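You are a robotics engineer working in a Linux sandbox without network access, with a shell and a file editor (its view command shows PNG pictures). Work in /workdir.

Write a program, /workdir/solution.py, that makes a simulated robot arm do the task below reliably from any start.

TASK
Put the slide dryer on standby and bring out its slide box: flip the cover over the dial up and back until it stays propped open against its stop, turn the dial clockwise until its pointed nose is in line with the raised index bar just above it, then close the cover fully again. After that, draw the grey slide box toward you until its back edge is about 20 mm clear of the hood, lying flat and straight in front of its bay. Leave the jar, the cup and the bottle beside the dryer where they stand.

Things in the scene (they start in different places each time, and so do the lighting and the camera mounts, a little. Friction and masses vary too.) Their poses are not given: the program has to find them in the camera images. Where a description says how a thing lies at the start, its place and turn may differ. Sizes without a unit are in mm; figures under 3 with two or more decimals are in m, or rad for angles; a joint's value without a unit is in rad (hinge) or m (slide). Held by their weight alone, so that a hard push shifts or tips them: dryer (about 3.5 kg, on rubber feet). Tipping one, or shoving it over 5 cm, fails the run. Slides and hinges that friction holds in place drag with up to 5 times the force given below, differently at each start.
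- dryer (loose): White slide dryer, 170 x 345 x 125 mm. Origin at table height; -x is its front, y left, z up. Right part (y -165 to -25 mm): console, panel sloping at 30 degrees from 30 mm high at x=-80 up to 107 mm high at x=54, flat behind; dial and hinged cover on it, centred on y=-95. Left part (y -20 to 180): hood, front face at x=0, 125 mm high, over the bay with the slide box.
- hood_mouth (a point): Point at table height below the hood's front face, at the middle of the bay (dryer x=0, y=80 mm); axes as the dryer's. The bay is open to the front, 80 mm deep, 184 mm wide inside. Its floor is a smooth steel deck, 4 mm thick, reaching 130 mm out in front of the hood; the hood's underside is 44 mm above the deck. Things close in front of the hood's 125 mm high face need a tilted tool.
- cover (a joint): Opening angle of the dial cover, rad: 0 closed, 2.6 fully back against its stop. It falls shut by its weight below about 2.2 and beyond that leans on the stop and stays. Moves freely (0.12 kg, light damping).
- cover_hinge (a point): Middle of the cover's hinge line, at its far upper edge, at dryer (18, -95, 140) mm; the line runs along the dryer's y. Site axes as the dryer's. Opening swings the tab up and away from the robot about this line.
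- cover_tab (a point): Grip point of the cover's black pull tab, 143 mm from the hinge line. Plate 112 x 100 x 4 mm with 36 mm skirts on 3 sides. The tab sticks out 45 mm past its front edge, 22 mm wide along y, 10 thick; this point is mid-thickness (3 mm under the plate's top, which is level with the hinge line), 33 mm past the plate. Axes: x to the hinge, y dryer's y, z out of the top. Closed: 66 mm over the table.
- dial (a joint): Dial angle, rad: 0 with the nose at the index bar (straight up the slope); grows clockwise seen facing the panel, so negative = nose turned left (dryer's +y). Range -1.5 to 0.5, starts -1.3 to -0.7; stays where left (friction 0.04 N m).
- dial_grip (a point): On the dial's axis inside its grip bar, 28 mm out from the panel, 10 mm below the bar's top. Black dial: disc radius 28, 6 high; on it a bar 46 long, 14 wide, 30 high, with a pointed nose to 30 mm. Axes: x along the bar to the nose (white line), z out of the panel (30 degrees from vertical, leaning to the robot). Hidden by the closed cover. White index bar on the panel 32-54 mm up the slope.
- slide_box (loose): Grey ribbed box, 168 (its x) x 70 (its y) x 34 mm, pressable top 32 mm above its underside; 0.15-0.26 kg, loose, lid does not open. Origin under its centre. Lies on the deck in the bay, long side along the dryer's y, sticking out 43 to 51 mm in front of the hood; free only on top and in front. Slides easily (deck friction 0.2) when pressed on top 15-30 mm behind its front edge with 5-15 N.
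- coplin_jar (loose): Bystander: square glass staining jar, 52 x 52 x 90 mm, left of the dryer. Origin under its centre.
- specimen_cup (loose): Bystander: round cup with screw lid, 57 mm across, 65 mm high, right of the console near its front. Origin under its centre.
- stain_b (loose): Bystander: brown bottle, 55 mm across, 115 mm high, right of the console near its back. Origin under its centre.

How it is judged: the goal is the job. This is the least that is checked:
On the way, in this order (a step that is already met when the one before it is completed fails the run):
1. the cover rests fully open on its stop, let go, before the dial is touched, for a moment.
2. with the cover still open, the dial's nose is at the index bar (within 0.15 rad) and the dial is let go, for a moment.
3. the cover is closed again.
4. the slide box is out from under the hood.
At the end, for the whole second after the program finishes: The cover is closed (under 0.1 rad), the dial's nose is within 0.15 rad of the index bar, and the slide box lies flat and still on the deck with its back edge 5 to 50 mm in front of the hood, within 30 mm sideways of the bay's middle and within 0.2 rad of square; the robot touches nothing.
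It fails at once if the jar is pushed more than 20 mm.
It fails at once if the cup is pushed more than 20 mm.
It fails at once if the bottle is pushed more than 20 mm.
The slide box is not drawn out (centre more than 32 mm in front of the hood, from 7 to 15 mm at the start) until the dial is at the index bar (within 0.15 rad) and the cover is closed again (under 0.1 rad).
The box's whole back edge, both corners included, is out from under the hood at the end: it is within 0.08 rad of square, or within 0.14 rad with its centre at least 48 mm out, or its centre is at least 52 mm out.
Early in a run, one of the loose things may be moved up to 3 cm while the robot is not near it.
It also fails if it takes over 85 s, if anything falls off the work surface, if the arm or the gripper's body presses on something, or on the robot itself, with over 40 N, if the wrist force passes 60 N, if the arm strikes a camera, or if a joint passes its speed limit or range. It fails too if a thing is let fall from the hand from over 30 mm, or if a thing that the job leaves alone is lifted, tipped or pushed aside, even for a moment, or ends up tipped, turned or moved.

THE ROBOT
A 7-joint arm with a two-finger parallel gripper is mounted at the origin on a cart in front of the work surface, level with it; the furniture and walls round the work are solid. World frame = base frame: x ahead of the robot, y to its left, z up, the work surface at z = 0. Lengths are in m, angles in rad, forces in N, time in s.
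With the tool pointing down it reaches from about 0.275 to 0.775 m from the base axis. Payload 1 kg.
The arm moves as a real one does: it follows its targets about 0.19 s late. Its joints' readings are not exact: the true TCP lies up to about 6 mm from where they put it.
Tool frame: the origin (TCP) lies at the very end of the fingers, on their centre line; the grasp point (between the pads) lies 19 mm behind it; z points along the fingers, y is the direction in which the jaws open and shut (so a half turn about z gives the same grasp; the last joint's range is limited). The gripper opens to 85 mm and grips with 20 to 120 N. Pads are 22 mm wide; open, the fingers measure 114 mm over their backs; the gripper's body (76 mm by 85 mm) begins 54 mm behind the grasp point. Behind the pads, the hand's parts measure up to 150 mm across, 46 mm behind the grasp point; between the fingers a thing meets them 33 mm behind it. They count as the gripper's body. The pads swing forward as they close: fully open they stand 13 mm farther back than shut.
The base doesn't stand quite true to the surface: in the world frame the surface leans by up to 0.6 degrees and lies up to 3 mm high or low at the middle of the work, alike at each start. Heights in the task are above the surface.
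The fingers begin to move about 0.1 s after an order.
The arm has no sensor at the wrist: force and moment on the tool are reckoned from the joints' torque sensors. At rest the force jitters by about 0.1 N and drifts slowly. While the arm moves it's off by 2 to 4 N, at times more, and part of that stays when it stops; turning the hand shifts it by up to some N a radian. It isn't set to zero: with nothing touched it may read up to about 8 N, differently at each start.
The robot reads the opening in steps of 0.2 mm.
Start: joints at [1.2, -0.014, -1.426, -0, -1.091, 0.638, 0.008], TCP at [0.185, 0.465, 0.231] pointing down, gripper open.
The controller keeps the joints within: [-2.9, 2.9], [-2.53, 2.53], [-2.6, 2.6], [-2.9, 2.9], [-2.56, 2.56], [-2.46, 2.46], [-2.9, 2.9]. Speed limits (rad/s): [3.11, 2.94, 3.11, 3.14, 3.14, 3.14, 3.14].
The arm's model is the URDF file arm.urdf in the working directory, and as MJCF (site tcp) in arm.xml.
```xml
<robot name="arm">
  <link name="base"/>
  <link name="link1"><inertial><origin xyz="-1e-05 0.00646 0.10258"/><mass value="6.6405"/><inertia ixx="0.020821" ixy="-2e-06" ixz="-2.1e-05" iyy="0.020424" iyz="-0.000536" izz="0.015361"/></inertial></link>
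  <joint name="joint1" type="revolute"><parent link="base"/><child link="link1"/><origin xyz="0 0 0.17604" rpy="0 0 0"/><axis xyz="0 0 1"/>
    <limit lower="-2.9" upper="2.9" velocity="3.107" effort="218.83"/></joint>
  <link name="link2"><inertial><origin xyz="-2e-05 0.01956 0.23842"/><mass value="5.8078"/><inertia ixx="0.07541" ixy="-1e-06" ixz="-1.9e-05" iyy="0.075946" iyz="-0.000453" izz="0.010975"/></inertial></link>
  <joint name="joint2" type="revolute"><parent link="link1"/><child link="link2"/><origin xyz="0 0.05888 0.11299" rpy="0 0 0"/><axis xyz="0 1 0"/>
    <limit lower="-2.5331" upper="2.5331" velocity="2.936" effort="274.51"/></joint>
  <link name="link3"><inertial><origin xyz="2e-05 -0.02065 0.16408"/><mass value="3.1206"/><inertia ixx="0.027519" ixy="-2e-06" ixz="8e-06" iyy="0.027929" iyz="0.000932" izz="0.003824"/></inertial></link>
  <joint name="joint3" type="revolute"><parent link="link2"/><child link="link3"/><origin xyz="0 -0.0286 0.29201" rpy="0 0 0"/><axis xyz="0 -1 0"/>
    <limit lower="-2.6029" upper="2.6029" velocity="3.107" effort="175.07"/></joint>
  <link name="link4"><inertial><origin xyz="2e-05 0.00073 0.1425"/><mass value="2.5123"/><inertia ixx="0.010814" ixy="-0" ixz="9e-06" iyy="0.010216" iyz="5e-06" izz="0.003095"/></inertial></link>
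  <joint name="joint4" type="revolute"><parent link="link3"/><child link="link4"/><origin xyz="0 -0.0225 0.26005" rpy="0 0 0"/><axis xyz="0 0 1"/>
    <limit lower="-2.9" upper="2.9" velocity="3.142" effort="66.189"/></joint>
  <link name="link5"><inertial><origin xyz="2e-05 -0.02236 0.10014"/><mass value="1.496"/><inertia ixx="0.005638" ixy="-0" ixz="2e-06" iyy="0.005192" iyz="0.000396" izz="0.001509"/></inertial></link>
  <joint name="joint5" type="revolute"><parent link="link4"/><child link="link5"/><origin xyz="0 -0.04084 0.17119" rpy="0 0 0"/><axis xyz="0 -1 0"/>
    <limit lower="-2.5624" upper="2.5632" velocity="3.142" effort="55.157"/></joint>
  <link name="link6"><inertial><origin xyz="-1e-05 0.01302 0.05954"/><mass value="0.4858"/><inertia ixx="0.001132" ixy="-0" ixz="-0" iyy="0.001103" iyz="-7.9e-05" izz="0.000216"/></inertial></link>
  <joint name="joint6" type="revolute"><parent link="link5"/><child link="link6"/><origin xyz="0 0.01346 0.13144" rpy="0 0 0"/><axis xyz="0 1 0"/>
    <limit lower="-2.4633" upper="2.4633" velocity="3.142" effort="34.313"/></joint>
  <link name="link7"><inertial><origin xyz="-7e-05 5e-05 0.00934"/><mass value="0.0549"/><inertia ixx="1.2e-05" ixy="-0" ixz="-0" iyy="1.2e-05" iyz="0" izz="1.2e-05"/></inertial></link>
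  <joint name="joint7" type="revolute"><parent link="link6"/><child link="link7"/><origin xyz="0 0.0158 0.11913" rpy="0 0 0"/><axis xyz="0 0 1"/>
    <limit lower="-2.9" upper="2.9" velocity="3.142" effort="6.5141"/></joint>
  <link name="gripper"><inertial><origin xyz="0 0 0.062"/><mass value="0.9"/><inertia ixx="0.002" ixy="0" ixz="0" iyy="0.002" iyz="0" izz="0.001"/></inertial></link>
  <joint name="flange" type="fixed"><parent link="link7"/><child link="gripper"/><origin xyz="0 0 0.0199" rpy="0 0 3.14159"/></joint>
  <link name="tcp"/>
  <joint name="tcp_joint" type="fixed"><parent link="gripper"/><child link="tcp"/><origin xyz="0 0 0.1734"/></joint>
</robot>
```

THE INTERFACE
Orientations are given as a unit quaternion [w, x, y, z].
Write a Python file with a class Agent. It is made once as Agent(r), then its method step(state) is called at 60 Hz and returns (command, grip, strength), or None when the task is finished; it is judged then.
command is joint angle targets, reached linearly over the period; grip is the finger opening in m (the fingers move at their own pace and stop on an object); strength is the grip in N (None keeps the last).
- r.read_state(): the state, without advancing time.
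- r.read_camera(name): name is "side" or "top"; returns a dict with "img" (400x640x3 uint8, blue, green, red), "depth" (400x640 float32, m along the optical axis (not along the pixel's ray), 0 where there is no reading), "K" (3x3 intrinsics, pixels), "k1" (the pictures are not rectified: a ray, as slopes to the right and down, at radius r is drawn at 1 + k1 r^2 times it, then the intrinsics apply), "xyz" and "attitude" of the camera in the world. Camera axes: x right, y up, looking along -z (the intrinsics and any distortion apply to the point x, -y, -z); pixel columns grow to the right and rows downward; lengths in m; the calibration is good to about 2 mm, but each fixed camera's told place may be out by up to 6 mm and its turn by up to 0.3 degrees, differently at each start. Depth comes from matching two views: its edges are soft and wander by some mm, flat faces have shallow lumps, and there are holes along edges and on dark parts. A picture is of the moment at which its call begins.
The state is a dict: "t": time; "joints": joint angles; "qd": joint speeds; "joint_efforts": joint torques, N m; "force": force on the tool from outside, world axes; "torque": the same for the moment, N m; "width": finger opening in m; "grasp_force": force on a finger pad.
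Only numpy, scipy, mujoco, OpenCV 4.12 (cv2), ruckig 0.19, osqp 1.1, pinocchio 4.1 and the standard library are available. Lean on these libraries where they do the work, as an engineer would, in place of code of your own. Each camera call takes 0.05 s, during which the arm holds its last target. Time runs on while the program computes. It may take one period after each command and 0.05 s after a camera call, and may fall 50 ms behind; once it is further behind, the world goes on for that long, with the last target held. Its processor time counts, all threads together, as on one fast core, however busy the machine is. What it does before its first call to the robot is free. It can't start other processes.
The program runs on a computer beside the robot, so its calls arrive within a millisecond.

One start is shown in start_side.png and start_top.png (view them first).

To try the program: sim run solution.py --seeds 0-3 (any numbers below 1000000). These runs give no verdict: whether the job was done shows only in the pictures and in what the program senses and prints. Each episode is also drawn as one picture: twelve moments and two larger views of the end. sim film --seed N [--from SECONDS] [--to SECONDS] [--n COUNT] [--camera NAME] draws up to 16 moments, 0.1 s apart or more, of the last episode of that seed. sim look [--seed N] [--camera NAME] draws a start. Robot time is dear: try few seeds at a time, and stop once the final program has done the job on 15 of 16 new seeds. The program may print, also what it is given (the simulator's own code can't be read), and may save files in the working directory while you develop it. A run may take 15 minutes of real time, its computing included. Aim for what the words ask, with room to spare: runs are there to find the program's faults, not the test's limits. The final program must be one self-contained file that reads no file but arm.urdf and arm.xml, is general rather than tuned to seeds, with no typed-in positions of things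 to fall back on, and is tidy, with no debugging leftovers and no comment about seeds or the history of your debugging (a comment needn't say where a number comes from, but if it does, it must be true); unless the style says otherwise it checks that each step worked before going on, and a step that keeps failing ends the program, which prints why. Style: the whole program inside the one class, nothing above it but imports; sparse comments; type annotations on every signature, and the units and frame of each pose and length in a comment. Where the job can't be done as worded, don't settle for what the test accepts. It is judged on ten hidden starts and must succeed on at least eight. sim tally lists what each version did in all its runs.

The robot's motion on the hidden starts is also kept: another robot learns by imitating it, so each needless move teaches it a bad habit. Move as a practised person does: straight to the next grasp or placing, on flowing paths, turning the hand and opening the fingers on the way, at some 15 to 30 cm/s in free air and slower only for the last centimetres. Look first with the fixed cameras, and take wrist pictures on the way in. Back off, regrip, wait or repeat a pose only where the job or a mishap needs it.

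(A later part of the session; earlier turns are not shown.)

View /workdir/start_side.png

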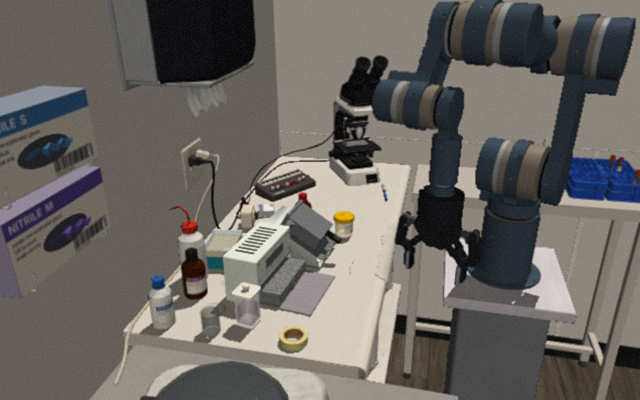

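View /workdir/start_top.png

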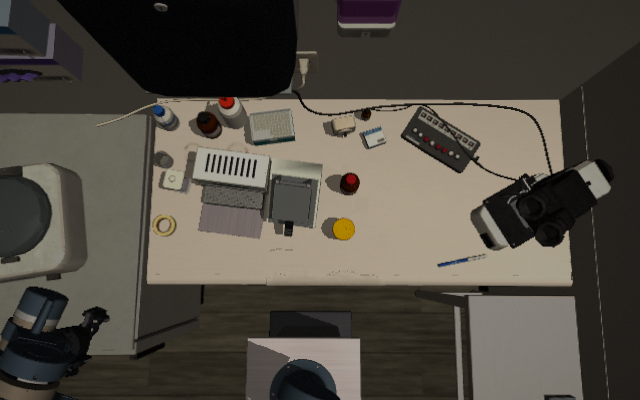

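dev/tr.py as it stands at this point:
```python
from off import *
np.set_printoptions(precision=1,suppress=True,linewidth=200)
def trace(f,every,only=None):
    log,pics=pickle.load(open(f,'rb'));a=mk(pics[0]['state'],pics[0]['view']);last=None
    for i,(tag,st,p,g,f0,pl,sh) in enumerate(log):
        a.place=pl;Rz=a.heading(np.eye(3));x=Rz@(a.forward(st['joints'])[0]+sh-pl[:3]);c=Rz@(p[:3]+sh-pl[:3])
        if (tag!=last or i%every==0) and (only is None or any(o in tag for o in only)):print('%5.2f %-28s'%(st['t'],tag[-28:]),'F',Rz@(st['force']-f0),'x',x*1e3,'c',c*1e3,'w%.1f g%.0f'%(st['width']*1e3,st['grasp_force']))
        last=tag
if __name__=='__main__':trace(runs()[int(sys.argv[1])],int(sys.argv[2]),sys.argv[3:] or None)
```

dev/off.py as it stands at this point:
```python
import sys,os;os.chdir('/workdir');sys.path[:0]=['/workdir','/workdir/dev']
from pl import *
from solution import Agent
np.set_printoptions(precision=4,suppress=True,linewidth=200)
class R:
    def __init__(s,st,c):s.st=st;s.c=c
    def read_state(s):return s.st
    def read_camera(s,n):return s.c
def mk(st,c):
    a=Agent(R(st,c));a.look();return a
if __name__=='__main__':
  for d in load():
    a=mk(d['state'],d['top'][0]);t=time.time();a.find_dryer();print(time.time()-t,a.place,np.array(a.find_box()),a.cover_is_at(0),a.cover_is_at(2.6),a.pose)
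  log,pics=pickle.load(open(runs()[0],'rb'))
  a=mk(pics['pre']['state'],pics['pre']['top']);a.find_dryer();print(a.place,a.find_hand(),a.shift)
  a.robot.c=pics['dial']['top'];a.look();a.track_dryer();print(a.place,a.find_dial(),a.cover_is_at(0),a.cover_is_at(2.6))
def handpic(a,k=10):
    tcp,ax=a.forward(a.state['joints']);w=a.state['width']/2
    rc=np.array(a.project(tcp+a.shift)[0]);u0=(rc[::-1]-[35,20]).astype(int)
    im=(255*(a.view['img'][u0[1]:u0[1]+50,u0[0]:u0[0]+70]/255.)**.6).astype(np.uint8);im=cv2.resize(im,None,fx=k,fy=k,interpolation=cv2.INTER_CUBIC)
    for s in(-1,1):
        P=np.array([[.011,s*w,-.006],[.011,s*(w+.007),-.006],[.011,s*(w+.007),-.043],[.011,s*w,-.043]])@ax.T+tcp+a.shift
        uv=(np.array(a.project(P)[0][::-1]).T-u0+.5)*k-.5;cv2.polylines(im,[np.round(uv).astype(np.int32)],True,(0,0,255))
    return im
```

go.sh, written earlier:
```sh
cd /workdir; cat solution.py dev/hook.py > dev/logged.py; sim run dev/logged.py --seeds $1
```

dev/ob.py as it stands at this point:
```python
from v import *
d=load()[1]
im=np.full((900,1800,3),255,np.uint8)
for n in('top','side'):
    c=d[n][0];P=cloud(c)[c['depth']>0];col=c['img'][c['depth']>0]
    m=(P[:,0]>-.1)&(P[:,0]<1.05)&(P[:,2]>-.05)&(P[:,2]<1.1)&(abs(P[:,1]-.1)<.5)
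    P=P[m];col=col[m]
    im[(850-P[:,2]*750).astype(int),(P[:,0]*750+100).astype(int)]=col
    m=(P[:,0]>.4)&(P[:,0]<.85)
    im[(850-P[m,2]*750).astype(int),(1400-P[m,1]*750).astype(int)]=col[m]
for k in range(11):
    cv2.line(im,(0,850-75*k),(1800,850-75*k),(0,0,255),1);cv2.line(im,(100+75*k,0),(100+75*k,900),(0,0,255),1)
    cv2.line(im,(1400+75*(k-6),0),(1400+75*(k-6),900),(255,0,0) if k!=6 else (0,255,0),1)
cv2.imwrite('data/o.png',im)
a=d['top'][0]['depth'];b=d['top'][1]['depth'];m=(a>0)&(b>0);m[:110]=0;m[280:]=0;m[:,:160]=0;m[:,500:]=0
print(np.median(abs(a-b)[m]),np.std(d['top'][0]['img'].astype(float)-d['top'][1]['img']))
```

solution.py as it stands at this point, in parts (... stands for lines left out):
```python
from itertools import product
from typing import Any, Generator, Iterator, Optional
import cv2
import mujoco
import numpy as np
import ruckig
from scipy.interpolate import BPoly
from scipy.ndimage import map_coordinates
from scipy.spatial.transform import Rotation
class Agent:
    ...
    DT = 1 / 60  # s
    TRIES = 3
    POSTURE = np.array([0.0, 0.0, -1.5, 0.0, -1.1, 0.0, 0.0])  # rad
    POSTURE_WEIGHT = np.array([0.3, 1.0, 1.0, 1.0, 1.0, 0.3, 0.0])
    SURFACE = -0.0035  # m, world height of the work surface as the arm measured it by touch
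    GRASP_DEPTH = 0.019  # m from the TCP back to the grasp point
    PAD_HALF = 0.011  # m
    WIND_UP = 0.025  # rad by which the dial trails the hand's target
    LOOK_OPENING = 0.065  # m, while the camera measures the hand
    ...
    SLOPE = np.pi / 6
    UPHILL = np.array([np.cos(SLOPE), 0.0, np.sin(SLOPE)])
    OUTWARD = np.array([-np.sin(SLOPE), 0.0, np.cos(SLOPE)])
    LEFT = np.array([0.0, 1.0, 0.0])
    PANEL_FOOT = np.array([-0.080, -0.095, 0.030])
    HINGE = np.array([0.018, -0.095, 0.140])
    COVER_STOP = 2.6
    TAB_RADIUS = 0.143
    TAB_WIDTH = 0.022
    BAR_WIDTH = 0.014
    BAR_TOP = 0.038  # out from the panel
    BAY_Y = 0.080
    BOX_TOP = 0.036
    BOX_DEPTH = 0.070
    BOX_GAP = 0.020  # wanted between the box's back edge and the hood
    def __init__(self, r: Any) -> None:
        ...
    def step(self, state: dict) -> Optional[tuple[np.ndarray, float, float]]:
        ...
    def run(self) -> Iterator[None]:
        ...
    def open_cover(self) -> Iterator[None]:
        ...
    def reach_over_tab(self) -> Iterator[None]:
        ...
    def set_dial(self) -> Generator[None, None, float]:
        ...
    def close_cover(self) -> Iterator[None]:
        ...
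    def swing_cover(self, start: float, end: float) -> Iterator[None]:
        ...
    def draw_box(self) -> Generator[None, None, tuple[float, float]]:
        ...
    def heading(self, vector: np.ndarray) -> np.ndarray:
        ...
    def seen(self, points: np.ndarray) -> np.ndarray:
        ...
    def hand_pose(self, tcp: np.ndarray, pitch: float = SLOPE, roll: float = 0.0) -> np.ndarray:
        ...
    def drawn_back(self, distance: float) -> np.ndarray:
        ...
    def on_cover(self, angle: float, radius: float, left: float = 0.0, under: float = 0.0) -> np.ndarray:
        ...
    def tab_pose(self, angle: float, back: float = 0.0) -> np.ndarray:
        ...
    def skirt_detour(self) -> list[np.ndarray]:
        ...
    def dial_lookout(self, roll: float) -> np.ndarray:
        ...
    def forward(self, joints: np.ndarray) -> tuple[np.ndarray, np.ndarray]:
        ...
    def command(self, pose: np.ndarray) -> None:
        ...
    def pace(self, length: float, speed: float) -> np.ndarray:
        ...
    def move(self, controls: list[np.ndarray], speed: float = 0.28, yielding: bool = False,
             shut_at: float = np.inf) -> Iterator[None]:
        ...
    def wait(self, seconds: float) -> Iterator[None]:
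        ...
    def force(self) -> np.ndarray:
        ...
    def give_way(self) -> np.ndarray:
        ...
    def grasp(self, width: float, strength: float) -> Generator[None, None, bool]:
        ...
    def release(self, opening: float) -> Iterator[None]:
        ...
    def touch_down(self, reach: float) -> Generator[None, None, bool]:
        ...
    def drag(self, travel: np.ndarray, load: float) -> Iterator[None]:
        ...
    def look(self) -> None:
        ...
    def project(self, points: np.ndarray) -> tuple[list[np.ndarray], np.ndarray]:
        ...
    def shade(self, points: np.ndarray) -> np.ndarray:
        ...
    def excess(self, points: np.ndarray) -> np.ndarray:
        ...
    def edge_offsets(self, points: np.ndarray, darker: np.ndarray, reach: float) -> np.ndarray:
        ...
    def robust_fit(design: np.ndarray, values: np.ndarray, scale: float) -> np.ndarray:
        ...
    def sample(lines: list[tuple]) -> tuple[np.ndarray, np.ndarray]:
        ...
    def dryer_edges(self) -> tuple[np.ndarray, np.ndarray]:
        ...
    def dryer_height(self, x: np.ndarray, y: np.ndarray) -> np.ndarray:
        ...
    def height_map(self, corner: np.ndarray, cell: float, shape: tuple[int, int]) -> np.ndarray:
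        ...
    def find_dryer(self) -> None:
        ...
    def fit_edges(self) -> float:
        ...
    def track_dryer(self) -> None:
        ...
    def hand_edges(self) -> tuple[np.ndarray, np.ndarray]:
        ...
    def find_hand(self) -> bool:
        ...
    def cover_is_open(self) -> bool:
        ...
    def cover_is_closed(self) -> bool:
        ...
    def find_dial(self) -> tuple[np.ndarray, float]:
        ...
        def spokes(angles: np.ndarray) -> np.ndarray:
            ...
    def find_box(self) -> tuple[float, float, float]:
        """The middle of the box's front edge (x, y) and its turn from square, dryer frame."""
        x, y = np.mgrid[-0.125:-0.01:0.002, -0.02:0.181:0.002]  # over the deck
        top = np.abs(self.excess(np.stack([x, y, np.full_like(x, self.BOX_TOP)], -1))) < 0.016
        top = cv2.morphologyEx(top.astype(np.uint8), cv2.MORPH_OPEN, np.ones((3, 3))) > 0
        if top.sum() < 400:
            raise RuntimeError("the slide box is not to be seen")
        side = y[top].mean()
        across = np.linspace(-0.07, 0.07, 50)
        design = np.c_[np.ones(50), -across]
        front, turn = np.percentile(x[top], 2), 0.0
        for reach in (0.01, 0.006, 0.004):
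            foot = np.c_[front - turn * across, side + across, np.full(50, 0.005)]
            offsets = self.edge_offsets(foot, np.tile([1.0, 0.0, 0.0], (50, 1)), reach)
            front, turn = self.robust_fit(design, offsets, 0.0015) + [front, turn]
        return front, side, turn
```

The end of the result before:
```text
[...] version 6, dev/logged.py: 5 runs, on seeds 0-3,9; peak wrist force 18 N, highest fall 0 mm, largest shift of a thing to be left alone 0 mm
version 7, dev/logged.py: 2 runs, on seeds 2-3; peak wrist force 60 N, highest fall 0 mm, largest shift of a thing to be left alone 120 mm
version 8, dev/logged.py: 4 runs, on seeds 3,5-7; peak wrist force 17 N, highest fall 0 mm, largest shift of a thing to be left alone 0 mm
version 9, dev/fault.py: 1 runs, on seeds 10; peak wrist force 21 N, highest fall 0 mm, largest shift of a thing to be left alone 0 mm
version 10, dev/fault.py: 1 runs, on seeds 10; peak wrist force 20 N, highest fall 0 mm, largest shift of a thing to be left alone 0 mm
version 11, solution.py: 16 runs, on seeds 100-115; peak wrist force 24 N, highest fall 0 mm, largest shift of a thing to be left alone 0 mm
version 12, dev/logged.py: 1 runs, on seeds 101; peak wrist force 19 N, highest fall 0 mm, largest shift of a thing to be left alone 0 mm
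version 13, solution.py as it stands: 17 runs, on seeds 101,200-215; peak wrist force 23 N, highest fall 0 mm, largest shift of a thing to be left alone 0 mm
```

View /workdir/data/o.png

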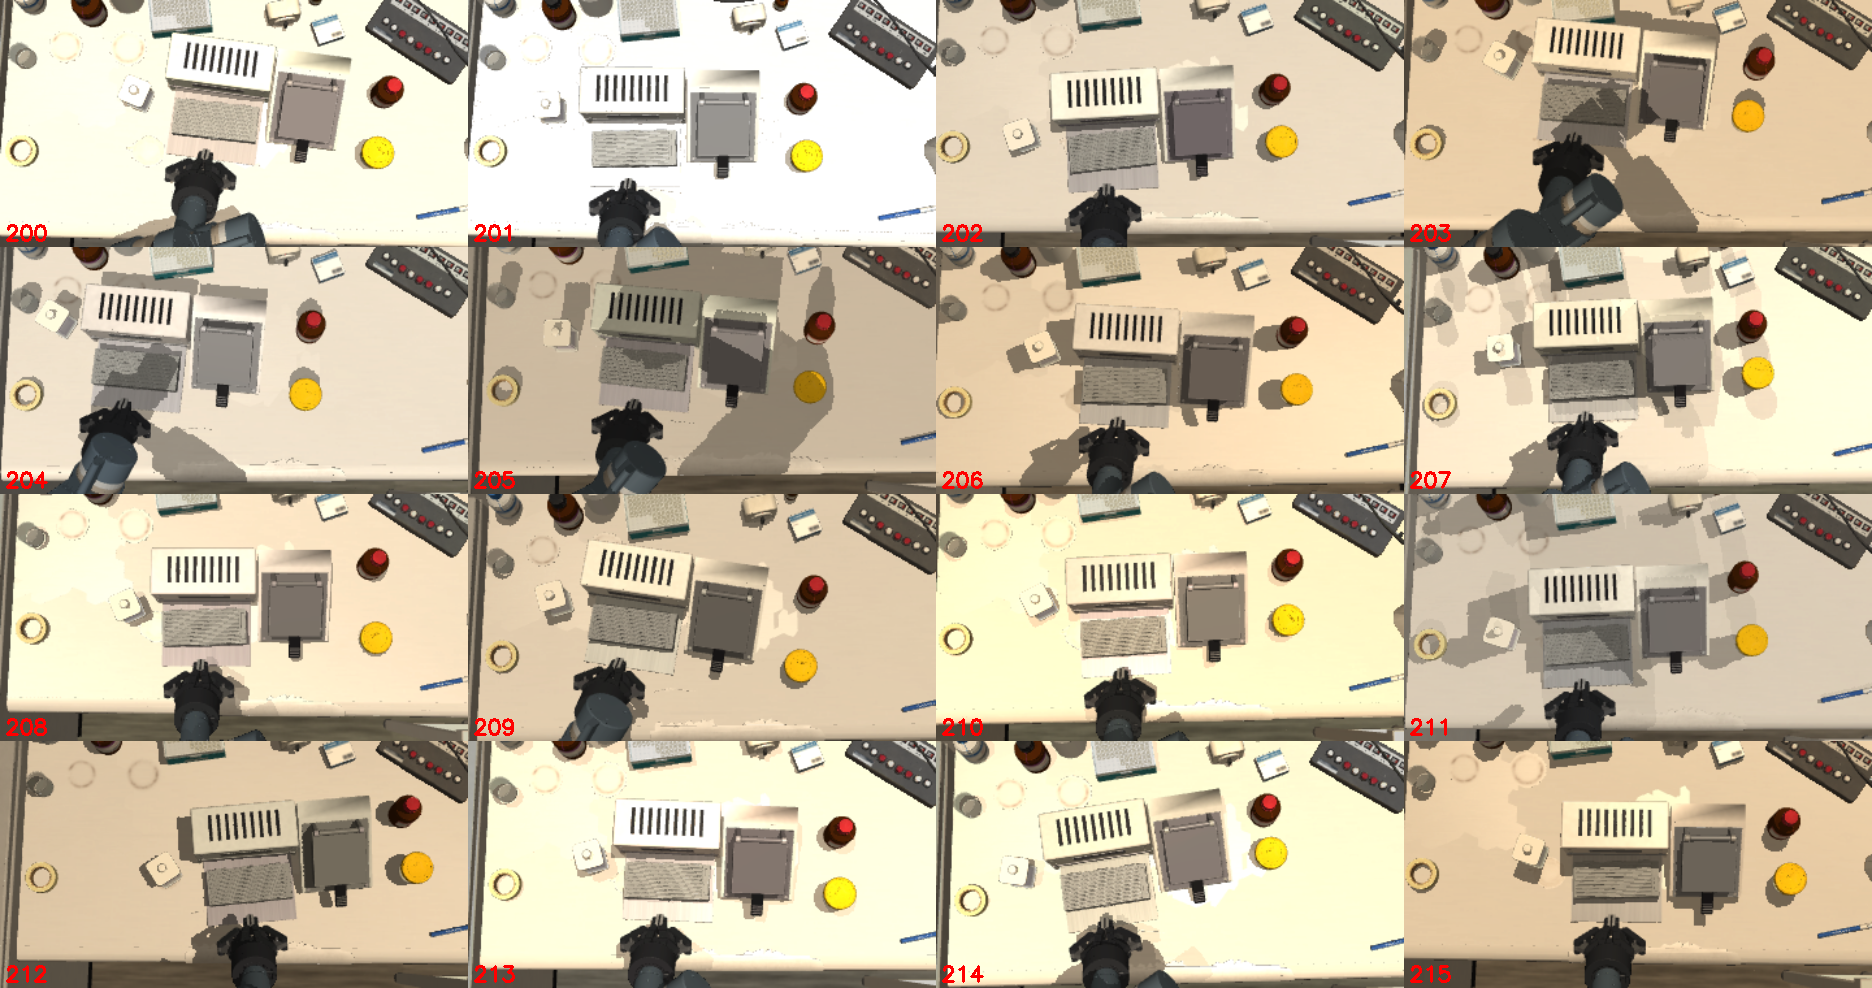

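```bash
cd /workdir; sh dev/go.sh 211-211 | grep -e box ; sh dev/go.sh 215-215 | grep -e box; python dev/sm.py 2; python dev/tr.py -2 6 drag; python dev/tr.py -1 12 drag; cd dev; cat > bx.py <<'E'
from off import *
def boxpic(p):
    a=mk(p['state'],p['view']);a.place=p['place'];x,y=np.mgrid[.01:-.14:-.0005,.19:-.03:-.0005]
    r,c=a.project(a.seen(np.stack([x,y,0*x+.005],-1)))[0];im=cv2.remap(p['view']['img'],c.astype(np.float32),r.astype(np.float32),cv2.INTER_CUBIC);im=(255*(im/255.)**.7).astype(np.uint8)
    f,s,t=a.find_box()
    for u in np.linspace(-.084,.084,15):cv2.circle(im,(int((.19-s-u)*2000),int((.01-f+t*u)*2000)),1,(0,0,255),-1)
    cv2.putText(im,'%.1f %.1f %.3f'%(f*1e3,s*1e3,t),(5,290),0,.6,(255,0,0),2)
    return im
if __name__=='__main__':
    T=[boxpic(p) for f in runs()[-int(sys.argv[1]):] for p in pickle.load(open(f,'rb'))[1] if 'find_box' in p];T+=[T[0]*0]*(-len(T)%4)
    cv2.imwrite('data/o.png',np.vstack([np.hstack(T[i:i+4]) for i in range(0,len(T),4)]))
E
python bx.py 3
```

View /workdir/data/o.png

```text
    18.50 find_box [-0.0517  0.0835  0.0889] 3ms
    23.32 find_box [-0.0901  0.0791  0.0949] 4ms
    Stopped: the slide box is out but lies 0.09 rad from square
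    18.30 find_box [-0.0552  0.0792  0.0344] 4ms
    23.07 find_box [-0.0713  0.0814 -0.0062] 4ms
    26.92 find_box [-0.1079  0.0789  0.0394] 0ms
    30.65 find_box [-0.0812  0.0789 -0.117 ] 3ms
    Stopped: the slide box will not move into place: its back edge is 0.011 m out
872428 T23.3 open 12N g23 dial 20N g0 close 11N g24 drag 9-14 ztouch -0.6 shut [-3.9 -0.8 -0.8] sh[-1.4 -2.9 -2.7] crept[-0.5  0.7 -5.1] plate 0.5
682904 T30.6 open 13N g22 dial 15N g0 close 14N g25 drag 5-25 ztouch -0.3 shut [-3.9 -0.4 -1. ] sh[-1.   2.2 10.1] crept[-0.9  0.9 -6.5] plate 0.1
21.05 draw_box/drag                F [-2.1 -0.9  7.9] x [-24.   83.5  41.7] c [-24.7  83.5  40.9] w0.0 g4
21.15 draw_box/drag                F [-1.8  0.   9. ] x [-23.4  83.7  41.6] c [-24.7  83.5  40.9] w-0.0 g4
21.25 draw_box/drag                F [-1.8 -0.   9.2] x [-23.3  83.7  41.6] c [-25.3  83.4  40.9] w-0.0 g4
21.35 draw_box/drag                F [-1.4 -0.7  9.4] x [-23.4  83.7  41.6] c [-29.1  83.1  40.9] w-0.0 g5
21.45 draw_box/drag                F [ 2.6 -2.1 11.9] x [-23.5  84.2  41.6] c [-34.   82.6  41.1] w0.0 g6
21.55 draw_box/drag                F [ 4.2  0.7 10.5] x [-26.2  84.7  41.6] c [-39.   82.2  41.2] w-0.0 g5
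21.65 draw_box/drag                F [3.3 1.2 9.2] x [-30.8  84.6  41.7] c [-44.   81.7  41.2] w-0.0 g5
21.75 draw_box/drag                F [2.6 0.9 9.4] x [-35.7  84.2  41.7] c [-49.   81.3  41.2] w-0.0 g5
21.85 draw_box/drag                F [2.7 1.1 9.2] x [-40.7  83.7  41.7] c [-54.   80.8  41.2] w-0.0 g5
21.95 draw_box/drag                F [2.7 1.  9.9] x [-45.7  83.3  41.8] c [-58.9  80.4  41.3] w-0.0 g5
22.05 draw_box/drag                F [3.1 1.  9.7] x [-50.7  82.8  41.8] c [-62.4  80.   41.3] w-0.0 g5
22.15 draw_box/drag                F [3.3 0.4 9.7] x [-55.2  82.5  41.8] c [-63.   80.   41.4] w-0.0 g5
22.25 draw_box/drag                F [3.2 0.5 9.4] x [-58.   82.2  41.8] c [-63.   80.   41.4] w-0.0 g5
20.87 draw_box/drag                F [-0.7 -0.4  5.3] x [-26.7  79.4  42. ] c [-28.2  79.2  40.5] w0.0 g3
21.05 draw_box/drag                F [-3.3 -0.2  9.8] x [-26.   79.4  41.9] c [-28.6  79.2  40.6] w-0.0 g5
21.25 draw_box/drag                F [-1.1 -1.6 12.5] x [-26.   79.5  41.9] c [-36.8  79.4  40.7] w-0.0 g7
21.45 draw_box/drag                F [2.5 0.9 8.5] x [-32.6  80.1  42. ] c [-46.8  79.6  40.7] w-0.0 g5
21.65 draw_box/drag                F [2.9 0.8 8.2] x [-42.4  80.4  42.1] c [-56.8  79.9  40.6] w-0.0 g5
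21.85 draw_box/drag                F [3.2 0.7 8. ] x [-52.1  80.7  42.1] c [-63.   80.   40.5] w-0.0 g5
22.05 draw_box/drag                F [3.1 0.3 8.6] x [-57.2  80.9  42.1] c [-63.   80.   40.5] w-0.0 g5
25.05 draw_box/drag                F [-2.   0.1  7.4] x [-43.3  80.8  42.2] c [-44.3  81.4  41. ] w-0.0 g4
25.10 draw_box/drag                F [-2.7  0.3 10.5] x [-42.7  80.8  42.1] c [-44.3  81.4  41.1] w-0.0 g5
25.30 draw_box/drag                F [-2.5 -0.   9.7] x [-42.6  80.8  42.1] c [-46.5  81.3  41.1] w-0.0 g5
25.50 draw_box/drag                F [ 3.5 -0.   8.4] x [-43.6  80.7  42.1] c [-56.2  80.5  41.3] w-0.0 g4
25.70 draw_box/drag                F [ 4.  -0.2  9.3] x [-52.3  79.8  42.2] c [-62.9  80.   41.3] w-0.0 g5
25.90 draw_box/drag                F [ 3.9 -0.9  8.1] x [-57.8  79.4  42.2] c [-63.   80.   41.3] w-0.0 g4
28.80 draw_box/drag                F [-0.4 -0.1  5. ] x [-79.5  78.   42.4] c [-80.8  78.9  41. ] w-0.0 g3
28.95 draw_box/drag                F [-3.4 -1.5 10.3] x [-78.8  78.2  42.3] c [-80.8  78.9  41.1] w-0.0 g5
29.15 draw_box/drag                F [-7.3 -2.3 24.2] x [-78.6  78.3  42. ] c [-74.   79.3  41.5] w-0.0 g12
29.35 draw_box/drag                F [-4.4 -0.3 14.3] x [-72.1  79.6  42.1] c [-64.5  79.9  42.4] w-0.0 g7
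29.55 draw_box/drag                F [-4.   0.5 11.2] x [-64.8  79.5  42.2] c [-63.   80.   42.7] w-0.0 g5
```

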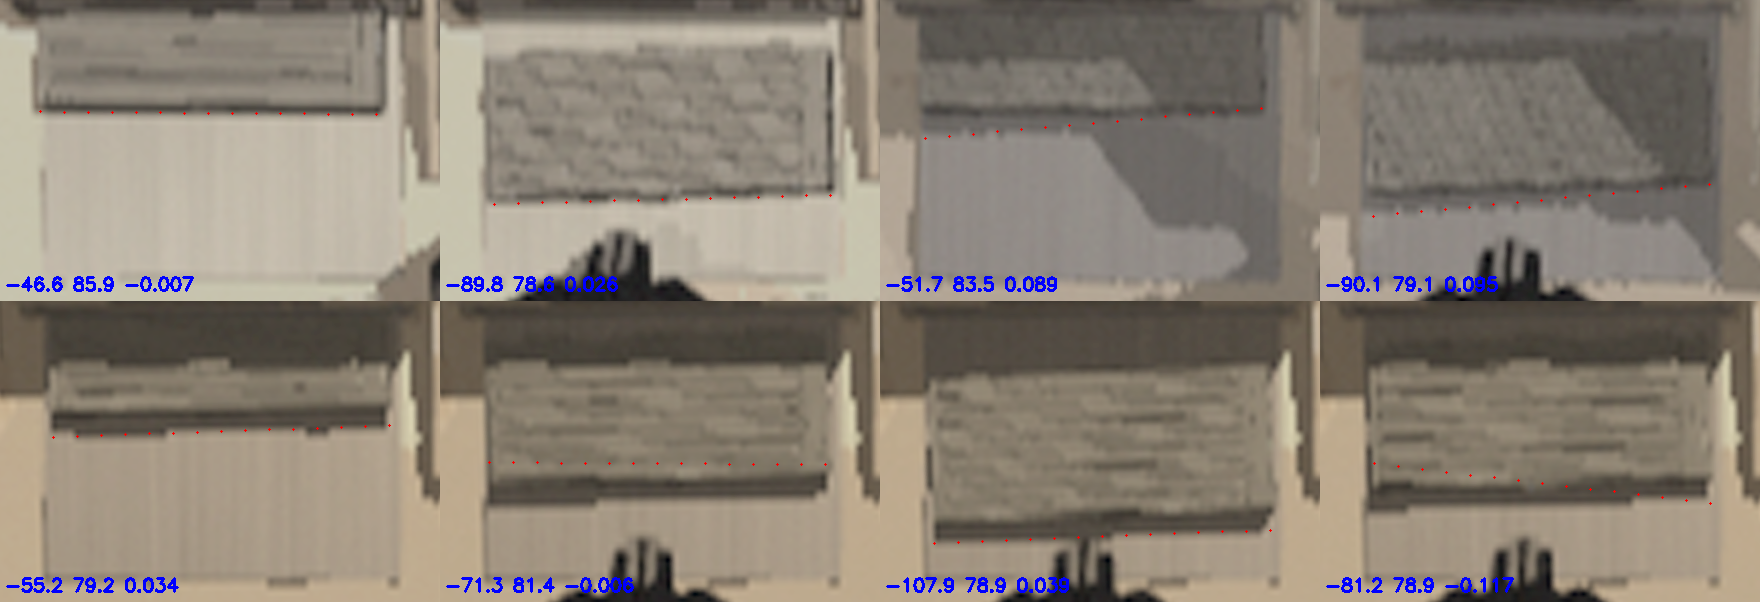

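```bash
cd /workdir; python - <<'E'
s=open('solution.py').read()
a=s.index("        across = np.linspace(-0.07, 0.07, 50)")
s=s[:a]+'''        rows = (np.abs(y[0] - side) < 0.07) & top.any(axis=0)
        rough = np.median(x[top.argmax(axis=0)[rows], 0])
        # The lid's rim, lighter than the face below it, cannot be taken for the edge of a shadow on the deck.
        front, turn = np.mgrid[rough - 0.005:rough + 0.011:0.0005, -0.2:0.201:0.005].reshape(2, -1, 1)
        across = np.linspace(-0.075, 0.075, 40)
        rim = np.stack(np.broadcast_arrays(front - turn * across, side + across, self.BOX_TOP), -1)
        face, lid = (np.log(10 + self.shade(self.seen(rim + [d, 0.0, 0.0]))) for d in (-0.0015, 0.0025))
        contrast = np.clip(lid - face, -0.3, 0.3).mean(axis=1)
        if contrast.max() < 0.03:
            return rough + 0.003, side, 0.0
        best = contrast > 0.9 * contrast.max()
        self.dbg=(rough,contrast.max())
        return front[best].mean(), side, turn[best].mean()
'''
open('solution.py','w').write(s)
E
cd dev; python - <<'E'
from bx import *
D=[];T=[]
for f in runs():
    for p in pickle.load(open(f,'rb'))[1]:
        if 'find_box' in p:
            a=mk(p['state'],p['view']);a.place=p['place'];a.dbg=(0,0);n=a.find_box();o=p['find_box']
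            print('x%.3f old %.1f %.3f new %.1f %.3f  new-old %.1f new-rough %.1f c %.2f'%(a.place[0],o[0]*1e3,o[2],n[0]*1e3,n[2],(n[0]-o[0])*1e3,(n[0]-a.dbg[0])*1e3,a.dbg[1]))
E
python bx.py 3
```

View /workdir/data/o.png

```text
x0.524 old -42.9 -0.021 new -40.4 -0.011  new-old 2.5 new-rough 2.6 c 0.30
x0.524 old -88.8 0.012 new -85.8 0.006  new-old 3.0 new-rough 3.2 c 0.29
x0.524 old -42.9 -0.021 new -40.4 -0.011  new-old 2.5 new-rough 2.6 c 0.30
x0.524 old -88.8 0.012 new -85.8 0.006  new-old 3.0 new-rough 3.2 c 0.29
x0.513 old -42.1 -0.009 new -40.3 -0.008  new-old 1.7 new-rough -1.3 c 0.30
x0.513 old -90.4 0.001 new -87.6 -0.000  new-old 2.8 new-rough 3.4 c 0.27
x0.564 old -49.6 -0.013 new -46.4 -0.005  new-old 3.2 new-rough -1.4 c 0.30
x0.565 old -88.3 0.008 new -85.0 0.008  new-old 3.3 new-rough -2.0 c 0.30
x0.540 old -43.1 0.009 new -41.5 0.007  new-old 1.6 new-rough 1.5 c 0.28
x0.539 old -88.6 0.030 new -86.0 0.028  new-old 2.6 new-rough -1.0 c 0.23
x0.550 old -49.5 -0.023 new -47.7 -0.021  new-old 1.7 new-rough 1.3 c 0.28
x0.550 old -88.8 -0.002 new -86.0 -0.008  new-old 2.8 new-rough 1.0 c 0.23
x0.562 old -44.9 -0.023 new -43.5 -0.022  new-old 1.4 new-rough -2.5 c 0.29
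x0.562 old -88.6 -0.012 new -86.4 -0.010  new-old 2.1 new-rough 0.6 c 0.27
x0.503 old -51.0 0.014 new -42.4 0.014  new-old 8.7 new-rough 0.6 c 0.30
x0.503 old -91.8 0.036 new -82.8 0.028  new-old 9.0 new-rough 2.2 c 0.30
x0.562 old -45.0 -0.021 new -43.5 -0.022  new-old 1.5 new-rough -0.5 c 0.30
x0.561 old -88.6 -0.002 new -86.5 -0.006  new-old 2.2 new-rough 0.5 c 0.27
x0.548 old -49.1 -0.016 new -47.4 -0.017  new-old 1.7 new-rough -0.4 c 0.29
x0.548 old -89.9 -0.006 new -87.4 -0.006  new-old 2.5 new-rough 1.6 c 0.25
x0.590 old -48.2 -0.022 new -47.4 -0.021  new-old 0.8 new-rough 1.6 c 0.30
x0.590 old -89.1 -0.020 new -87.6 -0.022  new-old 1.6 new-rough -0.6 c 0.29
x0.562 old -45.1 -0.014 new -40.2 -0.009  new-old 4.9 new-rough 0.8 c 0.30
x0.562 old -90.6 -0.013 new -84.0 -0.009  new-old 6.6 new-rough -1.0 c 0.29
x0.550 old -47.6 0.008 new -45.4 0.003  new-old 2.2 new-rough 1.6 c 0.29
x0.550 old -90.0 0.021 new -86.7 0.017  new-old 3.3 new-rough 4.3 c 0.29
x0.597 old -45.2 0.014 new -44.6 0.017  new-old 0.6 new-rough 2.4 c 0.27
x0.597 old -66.4 0.022 new -65.5 0.022  new-old 0.9 new-rough -0.5 c 0.27
x0.597 old -88.7 0.035 new -87.4 0.030  new-old 1.3 new-rough -2.4 c 0.25
x0.538 old -46.6 -0.007 new -45.3 -0.009  new-old 1.3 new-rough 1.7 c 0.30
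x0.538 old -89.8 0.026 new -87.5 0.027  new-old 2.3 new-rough 7.5 c 0.25
x0.515 old -51.7 0.089 new -46.0 0.005  new-old 5.7 new-rough -1.0 c 0.25
x0.514 old -90.1 0.095 new -83.6 0.038  new-old 6.5 new-rough 1.4 c 0.26
x0.504 old -55.2 0.034 new -46.7 0.021  new-old 8.6 new-rough 0.3 c 0.30
x0.504 old -71.3 -0.006 new -80.2 0.004  new-old -8.8 new-rough -3.2 c 0.30
x0.504 old -107.9 0.039 new -98.3 0.042  new-old 9.5 new-rough -3.3 c 0.30
x0.504 old -81.2 -0.117 new -82.1 0.026  new-old -0.9 new-rough -3.1 c 0.28
```

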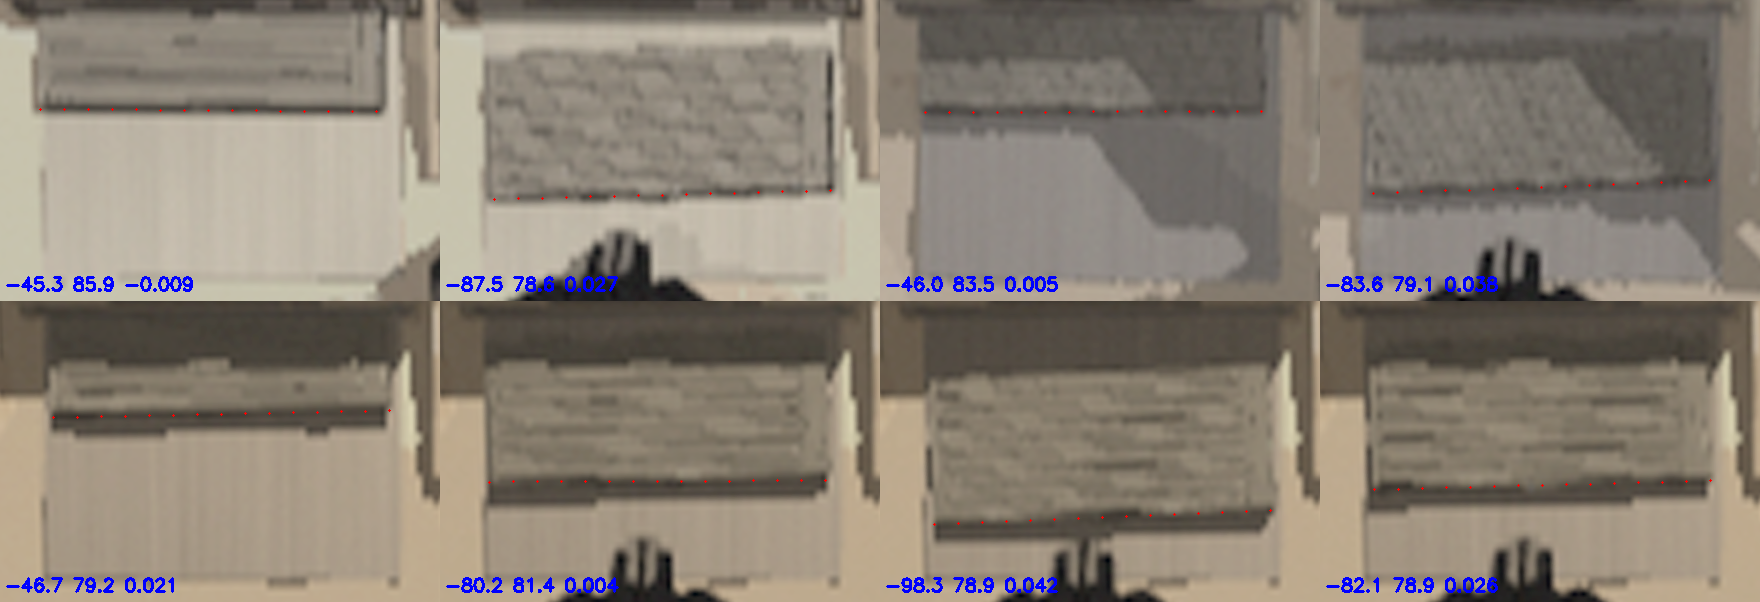

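```bash
cd /workdir; python - <<'E'
s=open('solution.py').read()
def R(a,b):
    global s
    assert a in s,a
    s=s.replace(a,b)
R("        self.dbg=(rough,contrast.max())\n","")
R("            return rough + 0.003, side, 0.0\n",'            raise RuntimeError("the slide box\'s front edge is not to be seen")\n')
R("rough - 0.005:rough + 0.011:0.0005","rough - 0.011:rough + 0.009:0.0005")
R("for d in (-0.0015, 0.0025))","for d in (0.0012, 0.0052))")
R("# The lid's rim, lighter than the face below it, cannot be taken for the edge of a shadow on the deck.","# The step from dark rim to lighter lid runs the other way from that of a shadow on the deck.")
R("face, lid = (","dark, lid = (");R("lid - face","lid - dark")
open('solution.py','w').write(s)
E
grep -n dbg solution.py; cd dev; python - <<'E'
from bx import *
o=[];tm=[]
for f in runs():
    for p in pickle.load(open(f,'rb'))[1]:
        if 'find_box' in p:
            a=mk(p['state'],p['view']);a.place=p['place'];t=time.time();o.append(a.find_box()[0]*1e3);tm.append(time.time()-t)
print(np.round(o,1),max(tm))
E
cd ..; for s in 211-211 215-215 300-303 304-307; do sim run solution.py --seeds $s | grep -v -e drawn -e printed -e ' run$'; done
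```

```text
[ -43.1  -88.6  -43.1  -88.6  -43.1  -90.4  -49.1  -87.7  -44.1  -88.6  -50.4  -88.8  -46.2  -89.   -45.1  -85.5  -46.2  -89.1  -50.1  -90.1  -50.1  -90.4  -42.8  -86.7  -48.1  -89.4  -47.2  -68.2
  -90.   -47.9  -90.2  -48.7  -86.3  -49.4  -82.9 -101.1  -84.8] 0.036351919174194336
seed 211: ran (24.73 s)
  peaks (forces smoothed over 0.04 s; joint_speed as a share of its limit): {'wrist_N': 16.27, 'joint_speed': 0.51}
    Done: dial 0.03 rad from the index bar, cover closed, box 19 mm clear of the hood and 0.04 rad from square
seed 215: ran (24.55 s)
  peaks (forces smoothed over 0.04 s; joint_speed as a share of its limit): {'wrist_N': 13.95, 'joint_speed': 0.47}
    Done: dial -0.04 rad from the index bar, cover closed, box 19 mm clear of the hood and 0.01 rad from square
seed 300: ran (24.68 s)
  peaks (forces smoothed over 0.04 s; joint_speed as a share of its limit): {'wrist_N': 16.26, 'joint_speed': 0.44}
    Done: dial 0.03 rad from the index bar, cover closed, box 19 mm clear of the hood and 0.03 rad from square
seed 301: ran (24.82 s)
  peaks (forces smoothed over 0.04 s; joint_speed as a share of its limit): {'wrist_N': 16.88, 'joint_speed': 0.39}
    Done: dial -0.04 rad from the index bar, cover closed, box 24 mm clear of the hood and -0.02 rad from square
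seed 302: ran (24.23 s)
  peaks (forces smoothed over 0.04 s; joint_speed as a share of its limit): {'wrist_N': 19.3, 'joint_speed': 0.49}
    Done: dial -0.02 rad from the index bar, cover closed, box 20 mm clear of the hood and 0.02 rad from square
seed 303: ran (25.25 s)
  peaks (forces smoothed over 0.04 s; joint_speed as a share of its limit): {'wrist_N': 15.03, 'joint_speed': 0.41}
    Done: dial 0.03 rad from the index bar, cover closed, box 19 mm clear of the hood and 0.04 rad from square
seed 304: ran (24.62 s)
  peaks (forces smoothed over 0.04 s; joint_speed as a share of its limit): {'wrist_N': 22.86, 'joint_speed': 0.48}
    Done: dial -0.01 rad from the index bar, cover closed, box 19 mm clear of the hood and 0.01 rad from square
seed 305: ran (24.58 s)
  peaks (forces smoothed over 0.04 s; joint_speed as a share of its limit): {'wrist_N': 15.04, 'joint_speed': 0.41}
    Done: dial -0.02 rad from the index bar, cover closed, box 20 mm clear of the hood and -0.00 rad from square
seed 306: ran (25.05 s)
  peaks (forces smoothed over 0.04 s; joint_speed as a share of its limit): {'wrist_N': 16.52, 'joint_speed': 0.37}
    Done: dial -0.01 rad from the index bar, cover closed, box 20 mm clear of the hood and -0.03 rad from square
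seed 307: ran (24.63 s)
  peaks (forces smoothed over 0.04 s; joint_speed as a share of its limit): {'wrist_N': 21.57, 'joint_speed': 0.35}
    Done: dial 0.05 rad from the index bar, cover closed, box 18 mm clear of the hood and -0.02 rad from square
```

```bash
cd /workdir; for s in 308-311 312-315; do sim run solution.py --seeds $s | grep -v -e drawn -e printed -e ' run$'; done; sim tally solution.py | tail -2
python - <<'E'
import cv2,glob,numpy as np
T=[]
for s in range(300,316):
    im=cv2.imread(sorted(glob.glob('/workdir/pics/film_*_%d.png'%s))[-1]);t=cv2.resize(im[820:1010,110:470],None,fx=1.3,fy=1.3);cv2.putText(t,str(s),(5,240),0,.7,(0,0,255),2);T.append(t)
cv2.imwrite('/workdir/data/o.png',np.vstack([np.hstack(T[i:i+4]) for i in range(0,16,4)]))
E
sed -n '/def find_box/,$p' solution.py
```

View /workdir/data/o.png

```text
seed 308: ran (24.95 s)
  peaks (forces smoothed over 0.04 s; joint_speed as a share of its limit): {'wrist_N': 17.52, 'joint_speed': 0.34}
    Done: dial 0.02 rad from the index bar, cover closed, box 20 mm clear of the hood and 0.01 rad from square
seed 309: ran (24.1 s)
  peaks (forces smoothed over 0.04 s; joint_speed as a share of its limit): {'wrist_N': 22.19, 'joint_speed': 0.46}
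    Done: dial -0.01 rad from the index bar, cover closed, box 19 mm clear of the hood and 0.01 rad from square
seed 310: ran (24.38 s)
  peaks (forces smoothed over 0.04 s; joint_speed as a share of its limit): {'wrist_N': 15.51, 'joint_speed': 0.41}
    Done: dial -0.01 rad from the index bar, cover closed, box 18 mm clear of the hood and 0.03 rad from square
seed 311: ran (24.1 s)
  peaks (forces smoothed over 0.04 s; joint_speed as a share of its limit): {'wrist_N': 22.57, 'joint_speed': 0.48}
    Done: dial -0.01 rad from the index bar, cover closed, box 19 mm clear of the hood and 0.01 rad from square
seed 312: ran (24.12 s)
  peaks (forces smoothed over 0.04 s; joint_speed as a share of its limit): {'wrist_N': 21.8, 'joint_speed': 0.33}
    Done: dial -0.01 rad from the index bar, cover closed, box 19 mm clear of the hood and 0.00 rad from square
seed 313: ran (24.27 s)
  peaks (forces smoothed over 0.04 s; joint_speed as a share of its limit): {'wrist_N': 15.02, 'joint_speed': 0.42}
    Done: dial -0.00 rad from the index bar, cover closed, box 19 mm clear of the hood and 0.04 rad from square
seed 314: ran (24.68 s)
  peaks (forces smoothed over 0.04 s; joint_speed as a share of its limit): {'wrist_N': 22.07, 'joint_speed': 0.45}
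    Done: dial 0.02 rad from the index bar, cover closed, box 19 mm clear of the hood and 0.01 rad from square
seed 315: ran (24.67 s)
  peaks (forces smoothed over 0.04 s; joint_speed as a share of its limit): {'wrist_N': 15.38, 'joint_speed': 0.52}
    Done: dial 0.03 rad from the index bar, cover closed, box 20 mm clear of the hood and 0.05 rad from square
version 14, dev/logged.py: 2 runs, on seeds 211,215; peak wrist force 23 N, highest fall 0 mm, largest shift of a thing to be left alone 0 mm
version 15, solution.py as it stands: 18 runs, on seeds 211,215,300-315; peak wrist force 23 N, highest fall 0 mm, largest shift of a thing to be left alone 0 mm
    def find_box(self) -> tuple[float, float, float]:
        """The middle of the box's front edge (x, y) and its turn from square, dryer frame."""
        x, y = np.mgrid[-0.125:-0.01:0.002, -0.02:0.181:0.002]  # over the deck
        top = np.abs(self.excess(np.stack([x, y, np.full_like(x, self.BOX_TOP)], -1))) < 0.016
        top = cv2.morphologyEx(top.astype(np.uint8), cv2.MORPH_OPEN, np.ones((3, 3))) > 0
        if top.sum() < 400:
            raise RuntimeError("the slide box is not to be seen")
        side = y[top].mean()
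        rows = (np.abs(y[0] - side) < 0.07) & top.any(axis=0)
        rough = np.median(x[top.argmax(axis=0)[rows], 0])
        # The step from dark rim to lighter lid runs the other way from that of a shadow on the deck.
        front, turn = np.mgrid[rough - 0.011:rough + 0.009:0.0005, -0.2:0.201:0.005].reshape(2, -1, 1)
        across = np.linspace(-0.075, 0.075, 40)
        rim = np.stack(np.broadcast_arrays(front - turn * across, side + across, self.BOX_TOP), -1)
        dark, lid = (np.log(10 + self.shade(self.seen(rim + [d, 0.0, 0.0]))) for d in (0.0012, 0.0052))
        contrast = np.clip(lid - dark, -0.3, 0.3).mean(axis=1)
        if contrast.max() < 0.03:
            raise RuntimeError("the slide box's front edge is not to be seen")
        best = contrast > 0.9 * contrast.max()
        return front[best].mean(), side, turn[best].mean()
```

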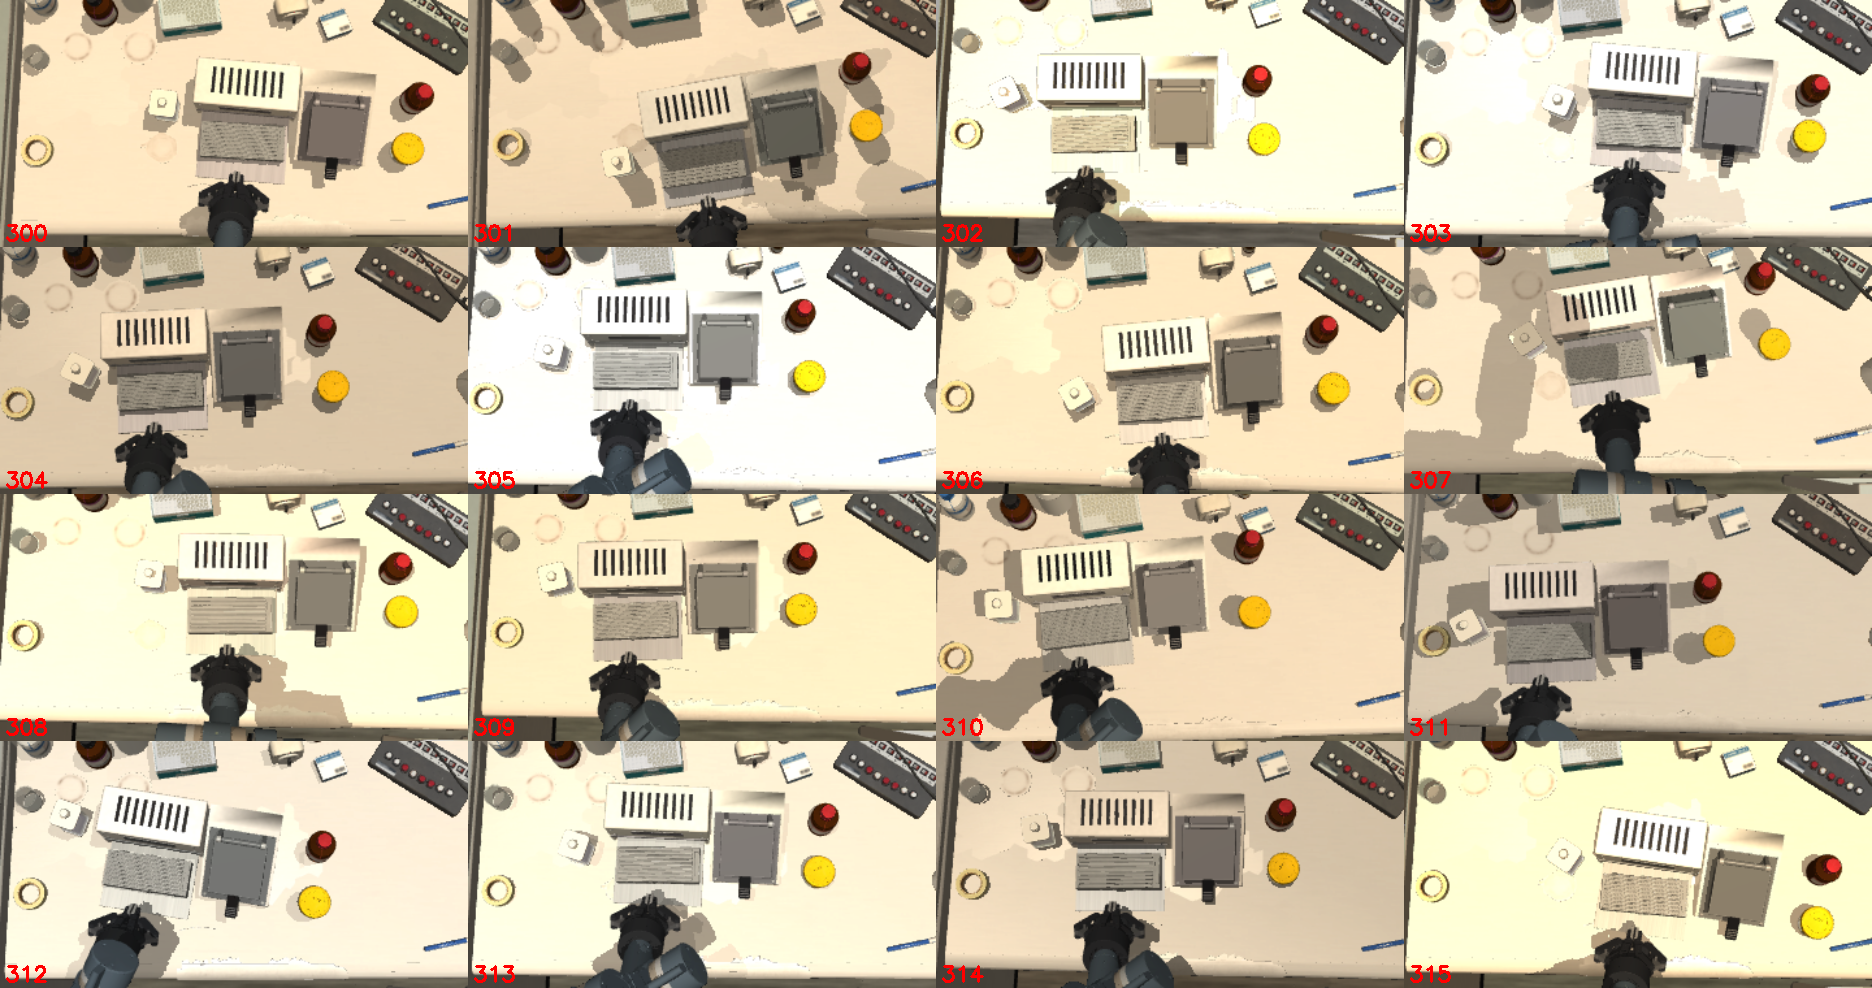

